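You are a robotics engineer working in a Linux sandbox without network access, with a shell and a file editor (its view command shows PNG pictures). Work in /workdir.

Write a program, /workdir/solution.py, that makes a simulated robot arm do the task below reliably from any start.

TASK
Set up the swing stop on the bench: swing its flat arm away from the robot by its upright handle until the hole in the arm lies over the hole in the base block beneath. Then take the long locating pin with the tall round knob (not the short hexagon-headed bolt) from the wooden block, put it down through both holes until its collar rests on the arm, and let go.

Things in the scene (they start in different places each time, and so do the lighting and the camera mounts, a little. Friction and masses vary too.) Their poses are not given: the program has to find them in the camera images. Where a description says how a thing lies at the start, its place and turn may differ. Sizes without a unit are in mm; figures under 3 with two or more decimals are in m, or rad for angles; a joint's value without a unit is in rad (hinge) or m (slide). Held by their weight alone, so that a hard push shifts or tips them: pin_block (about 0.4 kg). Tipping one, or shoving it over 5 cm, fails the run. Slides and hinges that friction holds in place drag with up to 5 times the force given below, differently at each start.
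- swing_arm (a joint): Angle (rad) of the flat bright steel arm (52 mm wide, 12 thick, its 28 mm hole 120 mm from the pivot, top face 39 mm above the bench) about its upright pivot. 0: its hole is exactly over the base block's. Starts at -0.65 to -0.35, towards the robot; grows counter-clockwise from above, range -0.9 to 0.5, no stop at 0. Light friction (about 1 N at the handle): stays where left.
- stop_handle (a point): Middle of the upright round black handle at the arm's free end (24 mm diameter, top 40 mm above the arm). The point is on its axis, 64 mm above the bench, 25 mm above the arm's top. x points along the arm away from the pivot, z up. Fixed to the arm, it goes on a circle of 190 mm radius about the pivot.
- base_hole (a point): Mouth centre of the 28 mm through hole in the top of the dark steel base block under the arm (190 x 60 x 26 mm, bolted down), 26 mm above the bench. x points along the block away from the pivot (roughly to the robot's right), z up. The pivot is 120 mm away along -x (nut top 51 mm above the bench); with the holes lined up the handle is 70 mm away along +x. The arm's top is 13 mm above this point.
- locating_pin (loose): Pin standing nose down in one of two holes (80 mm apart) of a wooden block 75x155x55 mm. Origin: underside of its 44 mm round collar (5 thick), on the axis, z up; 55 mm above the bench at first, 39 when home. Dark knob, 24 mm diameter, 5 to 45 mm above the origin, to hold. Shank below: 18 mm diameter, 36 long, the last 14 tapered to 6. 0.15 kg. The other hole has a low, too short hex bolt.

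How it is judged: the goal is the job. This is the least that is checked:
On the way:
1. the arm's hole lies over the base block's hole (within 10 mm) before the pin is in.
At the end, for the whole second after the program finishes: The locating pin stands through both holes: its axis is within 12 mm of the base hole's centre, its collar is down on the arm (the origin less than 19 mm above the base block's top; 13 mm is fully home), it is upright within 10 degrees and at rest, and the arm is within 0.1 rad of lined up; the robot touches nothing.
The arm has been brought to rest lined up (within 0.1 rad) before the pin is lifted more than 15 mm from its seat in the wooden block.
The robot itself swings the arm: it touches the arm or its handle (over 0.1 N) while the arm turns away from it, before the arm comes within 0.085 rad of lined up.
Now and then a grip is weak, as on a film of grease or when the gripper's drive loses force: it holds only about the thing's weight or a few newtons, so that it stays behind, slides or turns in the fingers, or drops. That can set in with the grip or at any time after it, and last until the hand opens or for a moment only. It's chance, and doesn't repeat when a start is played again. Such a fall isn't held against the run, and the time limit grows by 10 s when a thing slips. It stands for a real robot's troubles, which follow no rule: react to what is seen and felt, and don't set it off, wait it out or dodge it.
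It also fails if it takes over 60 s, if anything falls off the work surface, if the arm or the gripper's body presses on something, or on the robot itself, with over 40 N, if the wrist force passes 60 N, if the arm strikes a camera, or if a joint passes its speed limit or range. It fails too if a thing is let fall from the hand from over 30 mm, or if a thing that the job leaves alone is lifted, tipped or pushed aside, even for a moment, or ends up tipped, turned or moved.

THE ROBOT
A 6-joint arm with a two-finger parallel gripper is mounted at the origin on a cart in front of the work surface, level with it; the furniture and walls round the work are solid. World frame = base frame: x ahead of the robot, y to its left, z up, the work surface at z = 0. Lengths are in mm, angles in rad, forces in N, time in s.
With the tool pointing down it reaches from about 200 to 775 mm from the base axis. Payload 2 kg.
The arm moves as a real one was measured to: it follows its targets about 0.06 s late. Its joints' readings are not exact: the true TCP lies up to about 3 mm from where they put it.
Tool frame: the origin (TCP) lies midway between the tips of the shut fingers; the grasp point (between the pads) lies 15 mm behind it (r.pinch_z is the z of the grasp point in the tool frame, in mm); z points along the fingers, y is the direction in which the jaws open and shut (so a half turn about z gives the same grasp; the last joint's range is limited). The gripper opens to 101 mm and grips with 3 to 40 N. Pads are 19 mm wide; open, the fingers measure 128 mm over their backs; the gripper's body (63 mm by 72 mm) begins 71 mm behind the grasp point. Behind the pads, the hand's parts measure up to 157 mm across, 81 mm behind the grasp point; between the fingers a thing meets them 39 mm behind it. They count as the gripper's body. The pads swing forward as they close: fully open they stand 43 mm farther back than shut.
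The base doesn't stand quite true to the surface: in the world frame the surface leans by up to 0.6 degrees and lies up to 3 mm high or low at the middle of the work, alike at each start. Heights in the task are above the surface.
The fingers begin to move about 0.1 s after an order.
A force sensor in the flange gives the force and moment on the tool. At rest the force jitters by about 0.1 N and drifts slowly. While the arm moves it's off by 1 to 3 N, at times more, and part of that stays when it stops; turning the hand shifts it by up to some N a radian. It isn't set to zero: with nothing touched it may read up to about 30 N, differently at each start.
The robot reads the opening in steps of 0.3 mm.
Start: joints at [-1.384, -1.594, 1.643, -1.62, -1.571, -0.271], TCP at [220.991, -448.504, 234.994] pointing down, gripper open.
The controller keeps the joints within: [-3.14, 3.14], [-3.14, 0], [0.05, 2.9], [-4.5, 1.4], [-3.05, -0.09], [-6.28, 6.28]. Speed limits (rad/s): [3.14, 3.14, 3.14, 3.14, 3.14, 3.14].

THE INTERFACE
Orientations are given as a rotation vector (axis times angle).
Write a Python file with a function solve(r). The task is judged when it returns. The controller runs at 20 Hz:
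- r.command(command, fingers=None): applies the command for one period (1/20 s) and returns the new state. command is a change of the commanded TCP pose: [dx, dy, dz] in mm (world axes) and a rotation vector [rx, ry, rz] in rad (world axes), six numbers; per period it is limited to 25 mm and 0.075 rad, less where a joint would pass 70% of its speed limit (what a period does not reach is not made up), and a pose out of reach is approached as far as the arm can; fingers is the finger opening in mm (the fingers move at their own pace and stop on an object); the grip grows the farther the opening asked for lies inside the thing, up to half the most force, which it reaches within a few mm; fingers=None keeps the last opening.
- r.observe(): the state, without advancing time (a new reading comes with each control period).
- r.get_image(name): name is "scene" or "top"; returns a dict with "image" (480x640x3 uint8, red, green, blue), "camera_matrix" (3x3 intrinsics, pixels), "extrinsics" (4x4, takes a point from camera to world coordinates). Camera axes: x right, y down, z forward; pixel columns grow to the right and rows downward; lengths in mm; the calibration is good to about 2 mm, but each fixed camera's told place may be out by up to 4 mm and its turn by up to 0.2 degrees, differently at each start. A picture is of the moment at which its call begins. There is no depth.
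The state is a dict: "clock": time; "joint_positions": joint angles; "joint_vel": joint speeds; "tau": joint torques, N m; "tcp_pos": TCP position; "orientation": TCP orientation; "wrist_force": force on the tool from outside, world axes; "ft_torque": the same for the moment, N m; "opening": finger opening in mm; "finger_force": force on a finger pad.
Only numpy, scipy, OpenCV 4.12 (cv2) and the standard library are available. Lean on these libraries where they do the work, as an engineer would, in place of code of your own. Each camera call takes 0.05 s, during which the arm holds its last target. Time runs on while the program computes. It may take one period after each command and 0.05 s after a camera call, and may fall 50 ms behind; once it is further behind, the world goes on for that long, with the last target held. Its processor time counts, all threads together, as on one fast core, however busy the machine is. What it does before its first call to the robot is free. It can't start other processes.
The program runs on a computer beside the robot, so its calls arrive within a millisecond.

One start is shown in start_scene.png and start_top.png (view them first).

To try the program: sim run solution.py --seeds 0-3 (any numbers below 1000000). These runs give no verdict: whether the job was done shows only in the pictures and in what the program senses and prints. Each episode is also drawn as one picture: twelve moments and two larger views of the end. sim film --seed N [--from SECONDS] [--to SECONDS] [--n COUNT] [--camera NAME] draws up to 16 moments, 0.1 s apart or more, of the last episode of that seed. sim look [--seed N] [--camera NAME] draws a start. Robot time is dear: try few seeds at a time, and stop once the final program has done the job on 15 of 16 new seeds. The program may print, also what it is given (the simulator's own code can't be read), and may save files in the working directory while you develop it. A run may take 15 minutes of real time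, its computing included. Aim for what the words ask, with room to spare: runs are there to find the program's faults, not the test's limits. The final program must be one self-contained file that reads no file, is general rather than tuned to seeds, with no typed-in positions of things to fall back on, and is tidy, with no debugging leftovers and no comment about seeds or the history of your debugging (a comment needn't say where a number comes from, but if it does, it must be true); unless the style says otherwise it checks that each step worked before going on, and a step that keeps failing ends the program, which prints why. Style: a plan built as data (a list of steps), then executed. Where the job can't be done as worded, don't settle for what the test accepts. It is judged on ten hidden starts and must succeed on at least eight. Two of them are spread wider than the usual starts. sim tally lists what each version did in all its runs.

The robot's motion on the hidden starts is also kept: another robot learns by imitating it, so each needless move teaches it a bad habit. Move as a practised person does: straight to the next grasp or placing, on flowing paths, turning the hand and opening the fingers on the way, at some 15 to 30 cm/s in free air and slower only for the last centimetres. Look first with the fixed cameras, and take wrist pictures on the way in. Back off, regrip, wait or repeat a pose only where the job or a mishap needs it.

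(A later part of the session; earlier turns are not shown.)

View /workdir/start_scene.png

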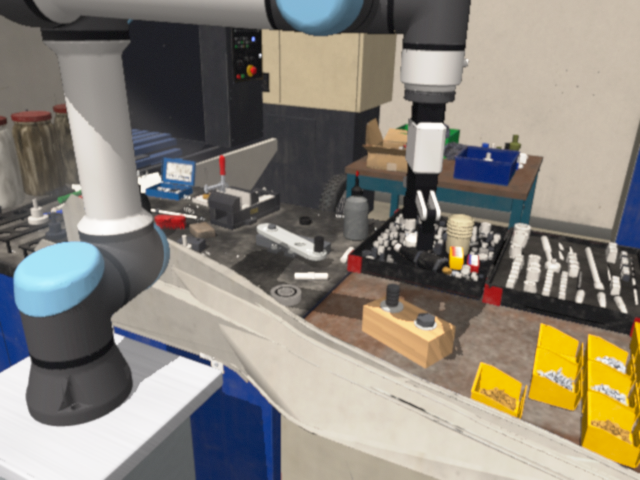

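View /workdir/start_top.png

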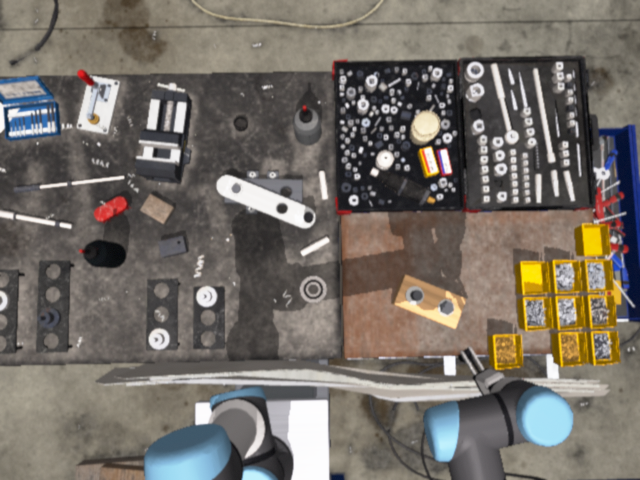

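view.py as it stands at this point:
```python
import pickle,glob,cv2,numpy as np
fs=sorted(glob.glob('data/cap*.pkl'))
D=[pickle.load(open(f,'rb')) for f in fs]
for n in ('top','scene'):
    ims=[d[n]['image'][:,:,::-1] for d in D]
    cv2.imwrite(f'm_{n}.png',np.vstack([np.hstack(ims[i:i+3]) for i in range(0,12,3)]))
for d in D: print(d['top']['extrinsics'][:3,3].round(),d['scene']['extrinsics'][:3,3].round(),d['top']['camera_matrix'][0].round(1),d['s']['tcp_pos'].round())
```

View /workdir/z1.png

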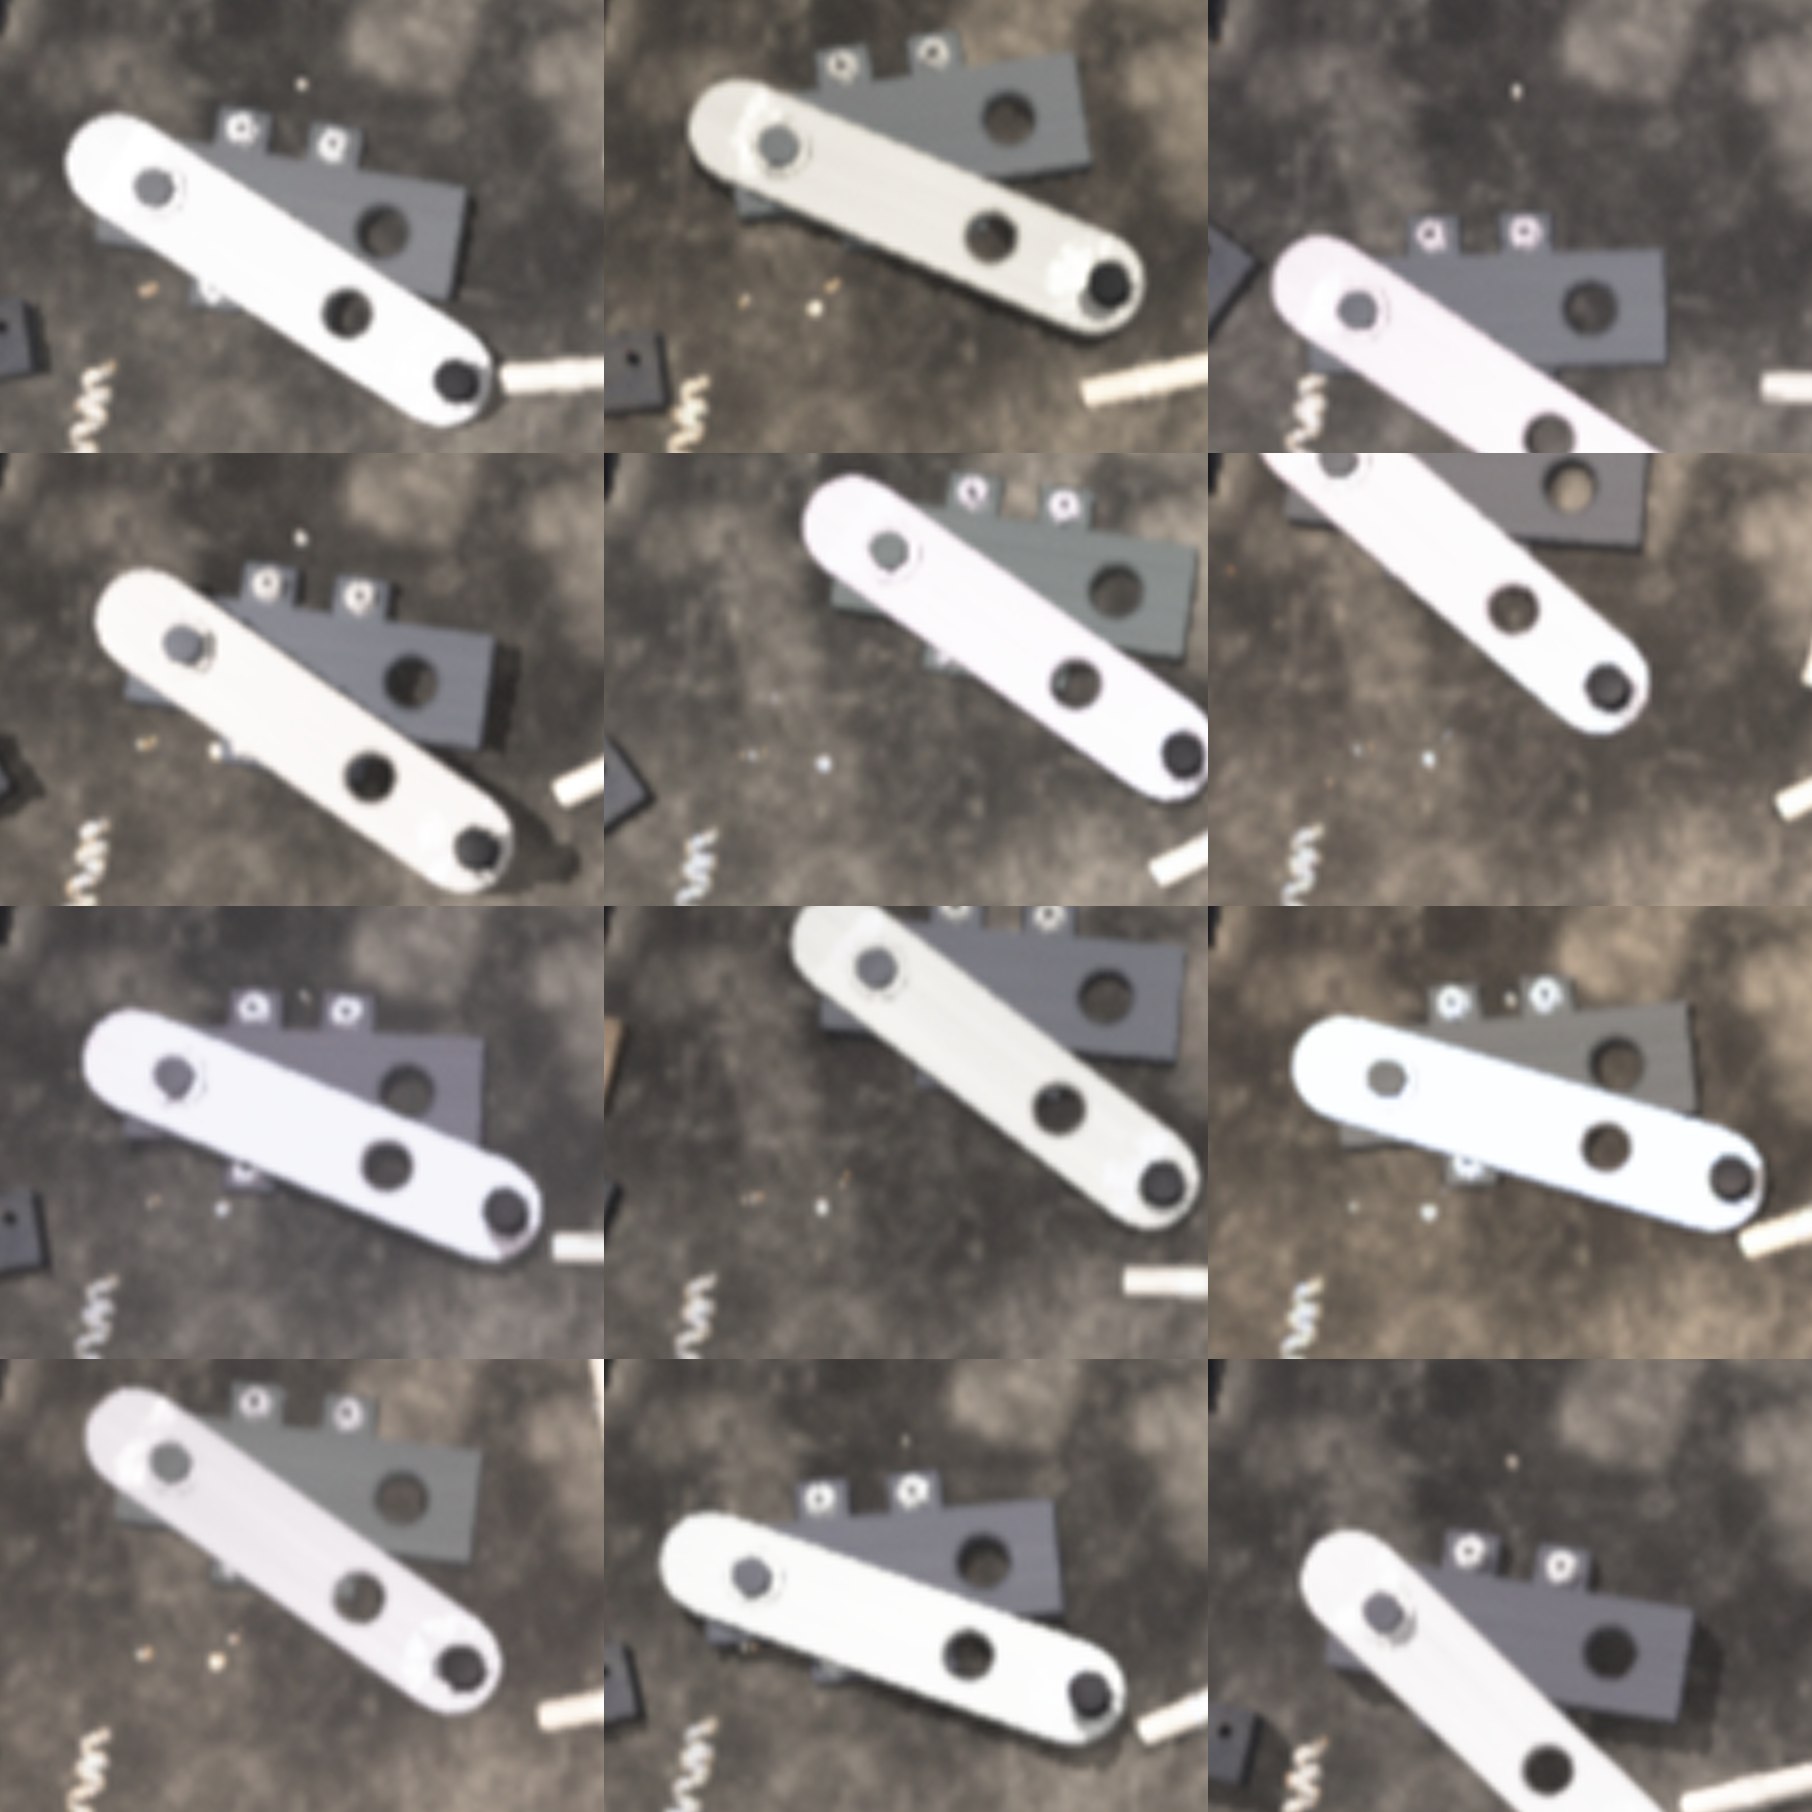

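```bash
cd /workdir; cat > proto.py <<'E'
import pickle,glob,cv2,numpy as np,time
from scipy import ndimage,optimize
fs=sorted(glob.glob('data/cap*.pkl'))
D=[pickle.load(open(f,'rb')) for f in fs]
def proj(c,P):
    E=np.linalg.inv(c['extrinsics']);q=P@E[:3,:3].T+E[:3,3];q=q@c['camera_matrix'].T;return q[...,:2]/q[...,2:]
def local(c,pose,z,x0,x1,y0,y1,s):
    X,Y=np.meshgrid(np.arange(x0,x1,s),np.arange(y1,y0,-s))
    a=pose[2];P=np.stack([pose[0]+X*np.cos(a)-Y*np.sin(a),pose[1]+X*np.sin(a)+Y*np.cos(a),X*0+z],-1)
    uv=proj(c,P).astype(np.float32)
    return cv2.remap(c['image'],uv[...,0],uv[...,1],cv2.INTER_CUBIC)
arms=[];bases=[];blocks=[]
for d in D:
    c=d['top'];im=local(c,(0,0,0),39,400,760,-170,230,1.)
    m=(im.min(2)>165).astype(np.uint8);m=cv2.morphologyEx(m,cv2.MORPH_OPEN,np.ones((3,3)))
    n,l,st,_=cv2.connectedComponentsWithStats(m);k=1+st[1:,4].argmax()
    M=(l==k);F=ndimage.binary_fill_holes(M);h,n=ndimage.label(F&~M)
    cs=[(ndimage.center_of_mass(h==i),(h==i).sum()) for i in range(1,n+1)]
    cs=sorted([(400+c_[1],230-c_[0],a) for c_,a in cs if a>150],key=lambda t:-t[1])
    hole=np.array(cs[1][:2]);ys,xs=np.nonzero(F);P=np.c_[400+xs,230-ys];u=np.linalg.svd(P-P.mean(0),full_matrices=False)[2][0];u*=-np.sign(u[1])
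    piv=hole-120*u;a=np.arctan2(u[1],u[0]);print(piv.round(1),round(a,3),np.round(cs,0).tolist())
    arms.append(local(c,(*piv,a),39,-70,230,-50,50,.25))
    g=c['image'].astype(np.float32)
    def sc(b):
        I=local(c,(*piv,b),26,70,150,24,37,1.).astype(float).mean(1);return np.abs(I[5]-I[9]).sum()
    I=lambda b:local(c,(*piv,b),20,30,100,33,45,1.).astype(float).mean()
    bs=a+np.arange(.25,.8,.005);b0=bs[np.argmax([I(b) for b in bs])];bs=b0+np.arange(-.05,.05,.002);b=bs[np.argmax([sc(b) for b in bs])];print('  base',b0,b,b-a)
    bases.append(local(c,(*piv,b),26,-70,230,-60,60,.25))
out=np.vstack([np.mean(arms,0),np.median(bases,0)]).astype(np.uint8)
for x in range(-60,230,20):
    cv2.line(out,((x+70)*4,0),((x+70)*4,12),(255,0,0));cv2.putText(out,str(x),((x+70)*4,26),0,.45,(255,255,0))
    cv2.line(out,((x+70)*4,400),((x+70)*4,420),(255,0,0))
cv2.imwrite('z1.png',out[:,:,::-1])
A=np.mean(arms,0).mean(2);print(A[200,::4].round()[[*range(14,28),*range(270,290)]]);print(A[::4,500].round()[18:32])
# guard
E
python3 proto.py
```

View /workdir/z1.png

```text
[599.4 106.8] -2.148 [[601.0, 108.0, 282.0], [534.0, 6.0, 559.0]]
  base -1.692529296021473 -1.738529296021473 0.40900000000000003
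[621.9  95.2] -1.977 [[622.0, 98.0, 385.0], [574.0, -15.0, 662.0]]
  base -1.3665431350774224 -1.3625431350774224 0.6140000000000003
[534.5 109. ] -2.165 [[536.0, 111.0, 311.0], [467.0, 10.0, 586.0], [429.0, -47.0, 452.0]]
  base -1.5000087543480132 -1.5380087543480132 0.6270000000000004
[597.4  92. ] -2.185 [[598.0, 90.0, 376.0], [528.0, -6.0, 600.0]]
  base -1.6595762796499849 -1.707576279649985 0.4770000000000003
[647.   38.2] -2.186 [[648.0, 39.0, 276.0], [578.0, -60.0, 565.0]]
  base -1.6713604089366343 -1.6693604089366343 0.5170000000000001
[695.8 119.2] -2.281 [[697.0, 121.0, 304.0], [618.0, 28.0, 562.0], [575.0, -22.0, 515.0]]
  base -1.606195165950861 -1.592195165950861 0.6890000000000003
[608.5  96. ] -1.964 [[609.0, 98.0, 344.0], [563.0, -15.0, 590.0]]
  base -1.5538596506670346 -1.6038596506670346 0.3600000000000001
[665.7  44.2] -2.226 [[667.0, 46.0, 369.0], [593.0, -51.0, 649.0]]
  base -1.62089881635012 -1.66089881635012 0.5650000000000004
[607.4  94.1] -1.866 [[609.0, 95.0, 271.0], [572.0, -21.0, 537.0]]
  base -1.4362417342583267 -1.4222417342583267 0.4440000000000002
[643.1  97.4] -2.188 [[645.0, 100.0, 340.0], [574.0, -0.0, 591.0], [536.0, -55.0, 539.0]]
  base -1.6484796904937309 -1.6444796904937309 0.5440000000000003
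[583.6 110. ] -1.912 [[584.0, 112.0, 316.0], [543.0, -3.0, 577.0]]
  base -1.4223821894424098 -1.4723821894424098 0.44000000000000017
[565.6  96.4] -2.339 [[564.0, 96.0, 395.0], [482.0, 10.0, 579.0]]
  base -1.6790385215219292 -1.7290385215219293 0.6100000000000003
[ 87.  95. 109. 136. 169. 200. 225. 239. 243. 244. 245. 245. 245. 245.
 118. 147. 172. 185. 185. 171. 149. 123. 101.  89.  85.  86.  90.  93.
  96. 101. 105. 109. 113. 115.]
[132. 132. 137. 146. 164. 188. 211. 230. 241. 244. 246. 246. 246. 246.]
```

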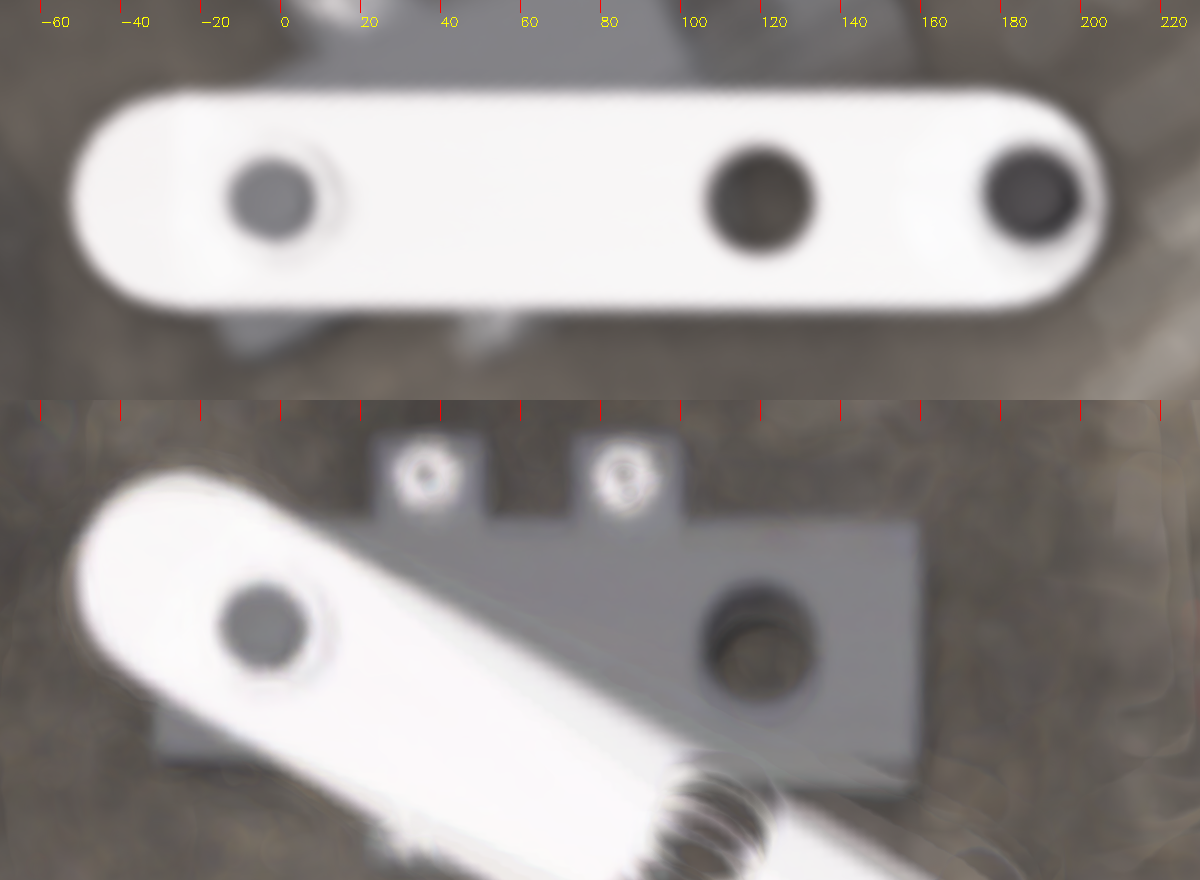

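```bash
cd /workdir; cat > p1.py <<'E'
"""Line up the swing stop's arm with its base block, then pin it there.

Both fixed cameras may be several millimetres out, so the top camera supplies the layout and
the first touch of a finger on the handle and on the pin supplies the camera-to-robot offset.
Lengths are in mm, angles in rad, forces in N.
"""
from collections import Counter, namedtuple

import cv2
import numpy as np
from scipy import ndimage, optimize
from scipy.spatial.transform import Rotation, Slerp

cv2.setNumThreads(1)

# Swing stop: x along the arm or the base from the pivot, heights above the bench.
ARM_TOP, ARM_HALF_WIDTH, ARM_END_CENTRES = 39.0, 26.0, (-26.0, 180.0)
HOLE_X, HOLE_RADIUS, NUT_RADIUS, NUT_TOP = 120.0, 14.0, 11.0, 51.0
HANDLE_X, HANDLE_TOP = 190.0, 79.0
BASE_TOP, BASE_HALF_WIDTH, BASE_END = 26.0, 30.0, 160.0
LUG_BOLTS, LUG_BOLT_RADIUS, LUG_BOLT_TOP = ((35.0, 43.0), (85.0, 43.0)), 8.5, 14.0
# Pin: heights from the underside of its collar. The handle is as thick as the knob.
KNOB_RADIUS, KNOB_TOP, COLLAR_RADIUS, COLLAR_TOP = 12.0, 45.0, 22.0, 5.0
SHANK_RADIUS, SHANK_LENGTH, TAPER_LENGTH, NOSE_RADIUS = 9.0, 36.0, 14.0, 3.0
BLOCK_HALF_SIZE, BLOCK_TOP, SEAT_SPACING = (77.5, 37.5), 55.0, 80.0

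WORKSPACE = ((200.0, 850.0), (-700.0, 400.0))
UP = np.array([0.0, 0.0, 1.0])


class StepFailed(Exception):
    """A step's check failed; `resume` names the step to go on from (default: the same one)."""

    def __init__(self, why, resume=None):
        super().__init__(why)
        self.resume = resume


def heading(angle):
    return np.stack([np.cos(angle), np.sin(angle), np.zeros_like(angle)], -1)


def at(point, z):
    return np.array([point[0], point[1], z])


# ---------------------------------------------------------------- seeing

class Picture:
    """One camera picture, sampled at world points."""

    def __init__(self, shot):
        self.rgb = shot["image"].astype(np.float32)
        self.eye = shot["extrinsics"][:3, 3]
        self.projection = shot["camera_matrix"] @ np.linalg.inv(shot["extrinsics"])[:3]

    def colours(self, points):
        uvw = points @ self.projection[:, :3].T + self.projection[:, 3]
        uv = (uvw[..., :2] / uvw[..., 2:]).astype(np.float32)
        return cv2.remap(self.rgb, np.atleast_3d(uv) if uv.ndim == 3 else uv[None], None,
                         cv2.INTER_LINEAR).reshape(points.shape)

    def contrast(self, outline, reach=2.0):
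        """Colour just inside an outline minus colour just outside it."""
        points, normals = outline
        inside, outside = self.colours(np.stack([points - reach * normals, points + reach * normals]))
        return inside - outside

    def match(self, z, feature, template, angles, size, step=4.0):
        """Best (x, y, angle) and correlation of a flat shape lying at height z."""
        xs, ys = (np.arange(*span, step) for span in WORKSPACE)
        plan = feature(self.colours(np.stack(np.broadcast_arrays(xs[:, None], ys, z), -1)))
        half = int(size / step)
        dx, dy = np.mgrid[-half:half + 1, -half:half + 1] * step
        plan = cv2.copyMakeBorder(plan.astype(np.float32), *[half] * 4, cv2.BORDER_CONSTANT)
        found = []
        for a in angles:
            shape = template(dx * np.cos(a) + dy * np.sin(a), dy * np.cos(a) - dx * np.sin(a))
            scores = cv2.matchTemplate(plan, shape.astype(np.float32), cv2.TM_CCORR)
            _, best, _, (j, i) = cv2.minMaxLoc(scores)
            found.append((best / shape.clip(0).sum(), xs[i], ys[j], a))
        score, *pose = max(found)
        return np.array(pose), score


def circle(x, y, z, radius, start=0.0, stop=2 * np.pi, count=24):
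    normals = heading(np.linspace(start, stop, count, endpoint=False))
    return np.array([x, y, z]) + radius * normals, normals


def edge(start, end, normal, count=24):
    return np.linspace(start, end, count), np.tile(np.array(normal, float), (count, 1))


def hollow(outline):
    return outline[0], -outline[1]


def join(*outlines):
    return tuple(np.vstack(part) for part in zip(*outlines))


def placed(outline, x, y, angle=0.0):
    turn = Rotation.from_rotvec(angle * UP).as_matrix().T
    return outline[0] @ turn + (x, y, 0.0), outline[1] @ turn


def maximise(score, guess, steps):
    simplex = np.vstack([guess, guess + np.diag(steps)])
    fit = optimize.minimize(lambda p: -score(p), guess, method="Nelder-Mead",
                            options=dict(initial_simplex=simplex, xatol=0.05, fatol=0.01, maxfev=300))
    return fit.x, -fit.fun


ARM_OUTLINE = join(
    *(edge((ARM_END_CENTRES[0], side * ARM_HALF_WIDTH, ARM_TOP),
           (ARM_END_CENTRES[1], side * ARM_HALF_WIDTH, ARM_TOP), (0, side, 0), 40) for side in (1, -1)),
    circle(ARM_END_CENTRES[0], 0, ARM_TOP, ARM_HALF_WIDTH, np.pi / 2, 3 * np.pi / 2),
    hollow(circle(HOLE_X, 0, ARM_TOP, HOLE_RADIUS)),
    hollow(circle(0, 0, NUT_TOP, NUT_RADIUS)))
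BASE_OUTLINE = join(
    edge((55, BASE_HALF_WIDTH, BASE_TOP), (68, BASE_HALF_WIDTH, BASE_TOP), (0, 1, 0), 4),
    edge((103, BASE_HALF_WIDTH, BASE_TOP), (BASE_END, BASE_HALF_WIDTH, BASE_TOP), (0, 1, 0)),
    edge((BASE_END, -15, BASE_TOP), (BASE_END, BASE_HALF_WIDTH, BASE_TOP), (1, 0, 0), 12),
    circle(HOLE_X, 0, BASE_TOP, HOLE_RADIUS, -0.3, np.pi + 0.3))
LUG_OUTLINE = join(*(circle(x, y, LUG_BOLT_TOP, LUG_BOLT_RADIUS, count=12) for x, y in LUG_BOLTS))


def arm_score(top, x, y, angle):
    return top.contrast(placed(ARM_OUTLINE, x, y, angle)).mean()


def find_arm(top):
    """Pivot and direction of the bright arm."""
    middle, half_length = np.mean(ARM_END_CENTRES), np.ptp(ARM_END_CENTRES) / 2

    def template(u, v):
        outside = np.hypot((abs(u) - half_length).clip(0), v) - ARM_HALF_WIDTH
        hole = np.hypot(u + middle - HOLE_X, v) < HOLE_RADIUS
        return np.select([hole, outside < 0, outside < 18], [-1.0, 1.0, -1.0])

    (x, y, angle), _ = top.match(ARM_TOP, lambda c: c.min(-1), template, np.arange(-3.0, -0.8, 0.07), 150)
    pivot = np.array([x, y, 0]) - middle * heading(angle)
    (x, y, turn), score = maximise(lambda p: arm_score(top, p[0], p[1], p[2] / HOLE_X),
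                                   np.array([*pivot[:2], angle * HOLE_X]), [3.0] * 3)
    if score < 30:
        raise StepFailed("the swing arm is not to be seen")
    return np.array([x, y, 0.0]), turn / HOLE_X, score


def find_base_angle(top, pivot, arm_angle):
    """Direction of the base block: roughly from its bright lug bolts, then from its edges."""
    def lugs(angle):
        return top.contrast(placed(LUG_OUTLINE, *pivot[:2], angle), 3.0).mean()

    def edges(angle):
        steps = top.contrast(placed(BASE_OUTLINE, *pivot[:2], angle))
        tint = steps - steps.mean(1, keepdims=True)
        return np.sqrt(np.linalg.norm(steps, axis=1) + 3 * np.linalg.norm(tint, axis=1)).mean()

    rough = max(arm_angle + np.arange(0.15, 0.95, 0.01), key=lugs)
    if lugs(rough) < 15:
        raise StepFailed("the base block is not to be seen")
    return max(rough + np.arange(-0.04, 0.04, 0.002), key=edges), rough, lugs(rough)


def woodiness(colours):
    red, green, blue = np.moveaxis(colours + 1.0, -1, 0)
    return (green > 0.68 * red) & (blue < 0.74 * green) & (blue > 0.3 * green) & (red > 90)


def find_block(top):
    """The two seats of the wooden block."""
    def template(u, v):
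        outside = np.maximum(abs(u) - BLOCK_HALF_SIZE[0], abs(v) - BLOCK_HALF_SIZE[1])
        seat = np.hypot(abs(u) - SEAT_SPACING / 2, v) < COLLAR_RADIUS - 2
        return np.select([seat, outside < 0, outside < 12], [-1.0, 1.0, -0.5])

    (x, y, angle), score = top.match(BLOCK_TOP, woodiness, template, np.arange(0, np.pi, 0.1), 100)
    if score < 0.4:
        raise StepFailed("the wooden block is not to be seen")
    return [np.array([x, y, BLOCK_TOP]) + side * SEAT_SPACING / 2 * heading(angle) for side in (1, -1)], score


def fit_standing_pin(top, guess):
    """Origin of an upright pin near `guess`, and how well a pale collar round a dark knob fits."""
    outline = join(circle(0, 0, guess[2] + COLLAR_TOP, COLLAR_RADIUS, count=32),
                   hollow(circle(0, 0, guess[2] + KNOB_TOP, KNOB_RADIUS)),
                   hollow(circle(0, 0, guess[2] + COLLAR_TOP, KNOB_RADIUS)))

    def score(p):
        return top.contrast(placed(outline, *p))[:, 2].mean()

    start = max((guess[:2] + (dx, dy) for dx in (-4, 0, 4) for dy in (-4, 0, 4)), key=score)
    xy, best = maximise(score, start, [2.0, 2.0])
    return at(xy, guess[2]), best
E
cat > t1.py <<'E'
from p1 import *
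import pickle,glob,time
D=[pickle.load(open(f,'rb')) for f in sorted(glob.glob('data/cap*.pkl'))]
ims=[]
for d in D:
    t=time.process_time();top=Picture(d['top']);p,a,s=find_arm(top);b,rg,ls=find_base_angle(top,p,a);seats,bs=find_block(top)
    pins=[fit_standing_pin(top,x) for x in seats];pin=max(pins,key=lambda t:t[1])[0]
    print(p.round(1),'arm %.3f s %.0f base %.3f rough %+.3f lug %.0f swing %.3f block %.2f'%(a,s,b,rg-b,ls,b-a,bs),[round(x[1]) for x in pins],pin.round(1),'%.2f'%(time.process_time()-t))
    im=cv2.resize(d['top']['image'][:,:,::-1],None,fx=3,fy=3,interpolation=cv2.INTER_CUBIC)
    for o in (placed(ARM_OUTLINE,*p[:2],a),placed(BASE_OUTLINE,*p[:2],b),placed(LUG_OUTLINE,*p[:2],b),circle(*pin[:2],60,22)):
        q=np.c_[o[0],np.ones(len(o[0]))]@top.projection.T;q=q[:,:2]/q[:,2:]*3+1
        for u,v in q.round().astype(int): im[v:v+2,u:u+2]=(0,0,255)
    ims.append(im[450:960,560:1500])
cv2.imwrite('z1.png',np.vstack([np.hstack(ims[i:i+2]) for i in range(0,8,2)]))
E
python3 t1.py
```

View /workdir/z1.png

```text
[599.1 107.1   0. ] arm -2.145 s 90 base -1.733 rough +0.018 lug 89 swing 0.412 block 0.83 [35, 51] [ 510.  -347.5   55. ] 0.08
[621.2  95.5   0. ] arm -1.976 s 86 base -1.412 rough +0.016 lug 58 swing 0.564 block 0.84 [43, 16] [ 496.3 -344.3   55. ] 0.07
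Traceback (most recent call last):
  File "/workdir/t1.py", line 6, in <module>
    t=time.process_time();top=Picture(d['top']);p,a,s=find_arm(top);b,rg,ls=find_base_angle(top,p,a);seats,bs=find_block(top)
                                                                                                              ~~~~~~~~~~^^^^^
  File "/workdir/p1.py", line 181, in find_block
    raise StepFailed("the wooden block is not to be seen")
p1.StepFailed: the wooden block is not to be seen
```

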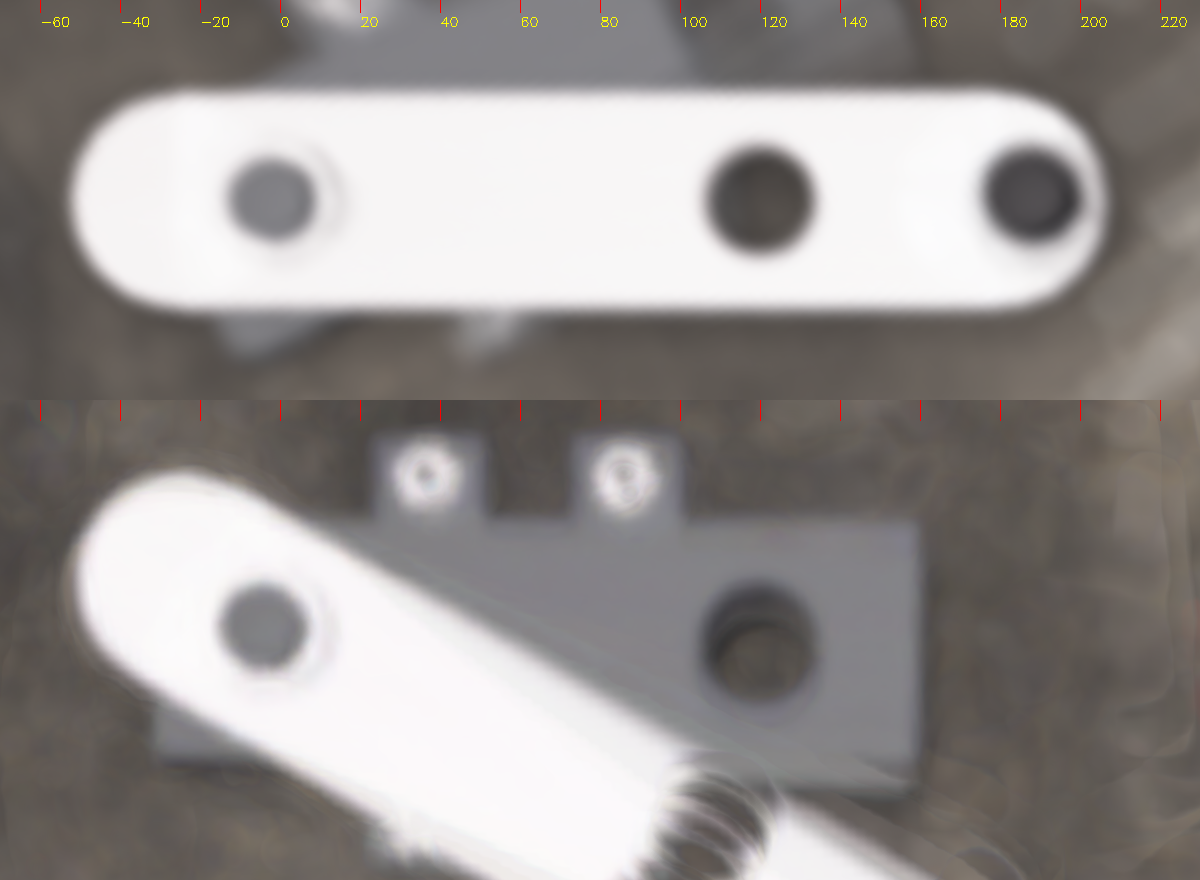

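```bash
cd /workdir; cat > t2.py <<'E'
from p1 import *
import pickle,glob,time
D=[pickle.load(open(f,'rb')) for f in sorted(glob.glob('data/cap*.pkl'))]
px=[(396,254),(420,241),(375,289),(436,269),(376,284),(423,252),(391,242),(419,271),(432,263),(391,239),(397,272),(459,269)]
for d,(u,v) in zip(D,px):
    t=Picture(d['top']);g=lambda p:np.median(t.colours(np.array(p)+np.c_[np.random.randn(50,2)*8,np.zeros(50)]),0)
    print(d['top']['image'][v,u],'rust',g([300,-250,0.]),'grey',g([300,-420,0.]),'bin',g([440,-655,10.]))
E
python3 t2.py
```

```text
[254 228 164] rust [156.62207 125.44141 104.80859] grey [158.67578 140.59326 126.62451] bin [254.        234.83008     7.7226562]
[255 239 156] rust [150.6416   114.265625  90.35449 ] grey [152.42725  131.83594  112.109375] bin [2.5500000e+02 2.3304736e+02 8.5449219e-02]
[254 242 181] rust [151.72363 118.49219 100.40039] grey [91.1958   81.262695 75.79736 ] bin [254.       231.5       11.873047]
[255 245 174] rust [167.41309  128.53662  103.953125] grey [166.9873  146.31836 130.09375] bin [2.54984375e+02 2.37000000e+02 1.46484375e-02]
[253 246 179] rust [170.08398 130.84033 107.05176] grey [164.47363 144.33984 127.80127] bin [253.        248.01465     5.8945312]
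[253 246 175] rust [122.70117  93.80615  76.82568] grey [180.41309 154.8457  134.3623 ] bin [253.        247.          1.8320312]
[246 232 169] rust [145.99023  114.148926  97.6626  ] grey [150.46875  133.00586  123.259766] bin [244.71289  231.375     27.300781]
[251 237 163] rust [144.21484 111.47461  93.84375] grey [146.78223 128.80469 116.63281] bin [251.        230.          0.7714844]
[253 251 186] rust [180.33105 133.91211 104.47461] grey [183.4375  154.96191 130.96094] bin [253.        247.          1.2729492]
[254 235 160] rust [108.13379  85.61133  73.80859] grey [160.51807 138.40527 123.00781] bin [255.       233.65088    7.213867]
[253 247 182] rust [160.71875 125.47705 104.24805] grey [162.05713 142.34375 127.36621] bin [253.      243.43701   0.     ]
[254 231 160] rust [148.04688  112.28125   93.538086] grey [150.8125  132.02734 118.75293] bin [210.2793   154.6919    13.961914]
```

```bash
cd /workdir; python3 - <<'E'
s=open('p1.py').read()
a=s.index('    red, green, blue = np.moveaxis');b=s.index('def find_block')
s=s[:a]+'''    """0 to 1: pale yellow, unlike both rust and the pure yellow of the bins."""
    red, green, blue = np.moveaxis(colours, -1, 0)
    yellow = green - blue - 0.5 * abs(red - green)
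    return np.clip((yellow - 8) / 25, 0, 1) * (blue > 0.3 * green)


'''+s[b:]
open('p1.py','w').write(s)
E
python3 t1.py
```

View /workdir/z1.png

```text
[599.1 107.1   0. ] arm -2.145 s 90 base -1.733 rough +0.018 lug 89 swing 0.412 block 0.90 [35, 51] [ 510.2 -347.5   55. ] 0.08
[621.2  95.5   0. ] arm -1.976 s 86 base -1.412 rough +0.016 lug 58 swing 0.564 block 0.88 [43, 16] [ 496.3 -344.3   55. ] 0.07
[534.2 108.7   0. ] arm -2.163 s 90 base -1.533 rough +0.010 lug 83 swing 0.630 block 0.89 [41, 68] [ 395.3 -310.3   55. ] 0.07
[596.8  91.8   0. ] arm -2.180 s 88 base -1.704 rough +0.024 lug 85 swing 0.476 block 0.87 [22, 38] [ 440.9 -453.7   55. ] 0.07
[646.7  37.8   0. ] arm -2.186 s 93 base -1.716 rough +0.020 lug 81 swing 0.470 block 0.90 [73, 39] [ 428.2 -241.2   55. ] 0.07
[695.5 119.2   0. ] arm -2.281 s 93 base -1.641 rough +0.010 lug 91 swing 0.640 block 0.86 [54, 25] [ 505.7 -356.7   55. ] 0.07
[608.4  95.9   0. ] arm -1.965 s 88 base -1.603 rough +0.018 lug 88 swing 0.362 block 0.88 [61, 28] [ 510.4 -281.9   55. ] 0.07
[665.4  44.3   0. ] arm -2.224 s 95 base -1.656 rough +0.012 lug 70 swing 0.568 block 0.87 [53, 20] [ 443.3 -358.8   55. ] 0.07
[607.2  94.2   0. ] arm -1.865 s 86 base -1.471 rough +0.016 lug 95 swing 0.394 block 0.85 [53, 30] [ 480.  -381.8   55. ] 0.06
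[643.2  97.7   0. ] arm -2.188 s 79 base -1.688 rough +0.010 lug 66 swing 0.500 block 0.88 [29, 49] [ 518.4 -374.6   55. ] 0.07
[583.3 110.    0. ] arm -1.912 s 93 base -1.468 rough +0.016 lug 93 swing 0.444 block 0.90 [32, 52] [ 443.1 -350.5   55. ] 0.07
[565.1  96.2   0. ] arm -2.337 s 93 base -1.729 rough +0.012 lug 100 swing 0.608 block 0.85 [22, 38] [ 458.6 -505.7   55. ] 0.07
```

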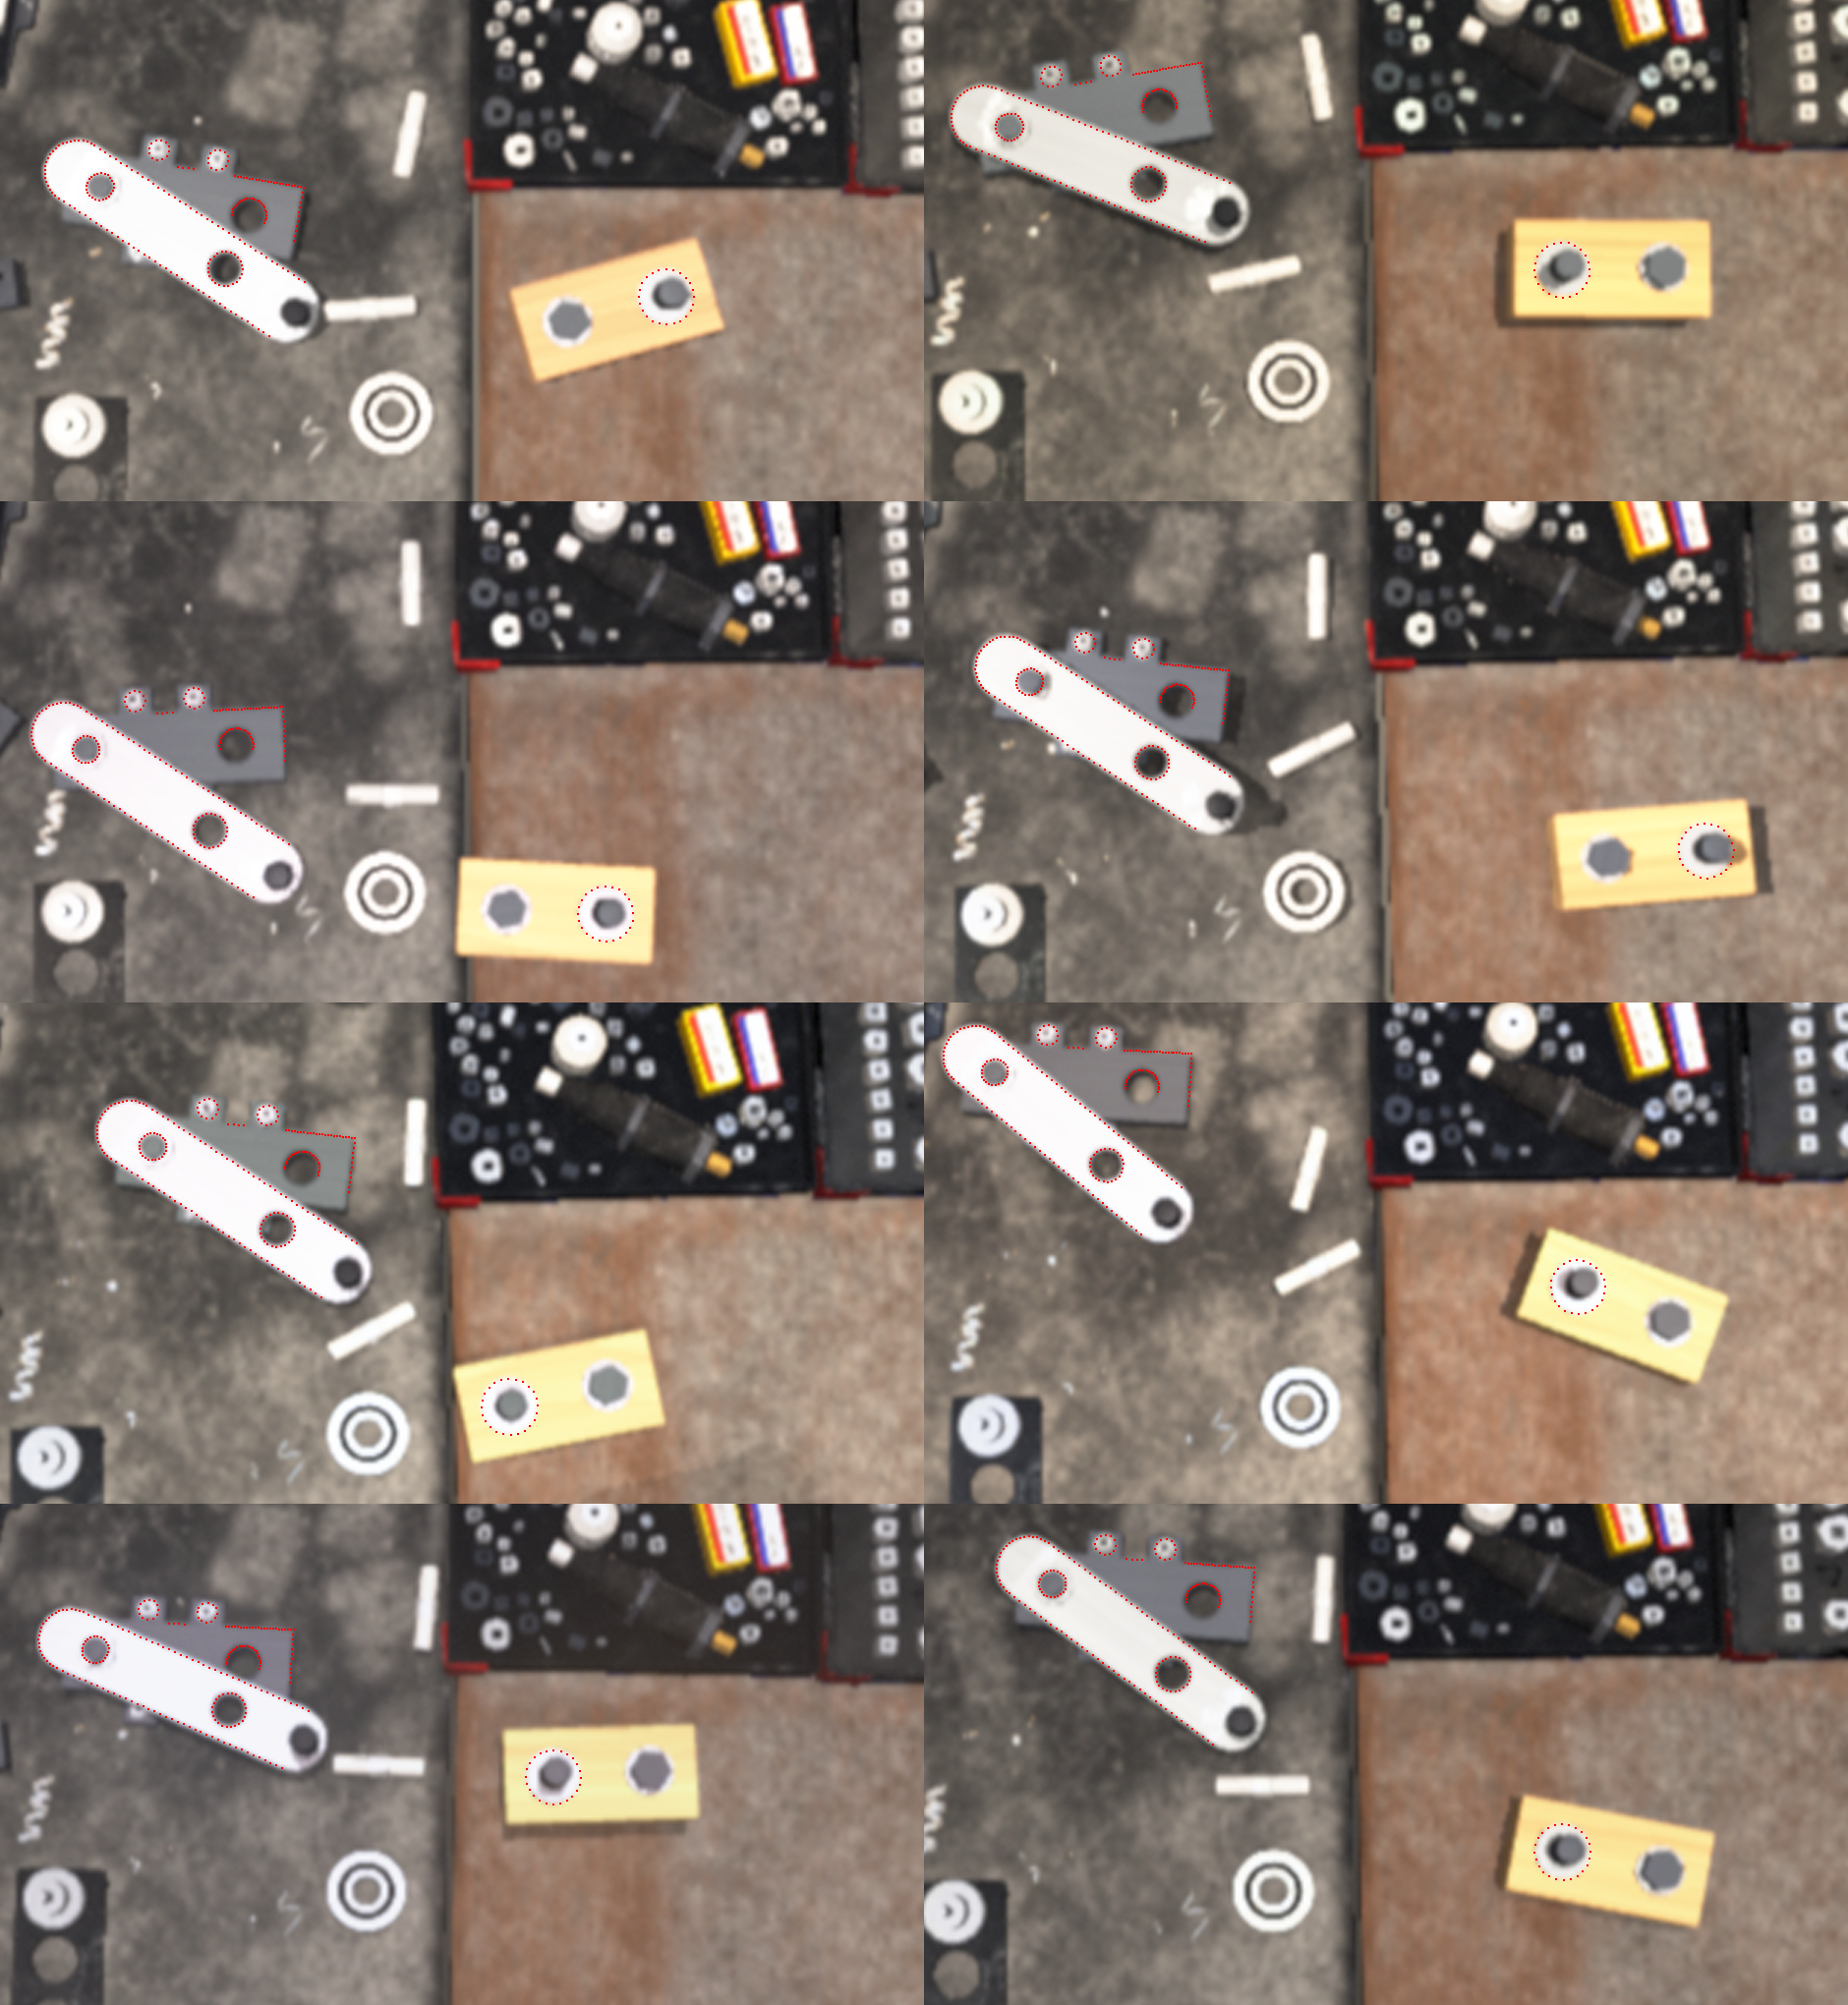

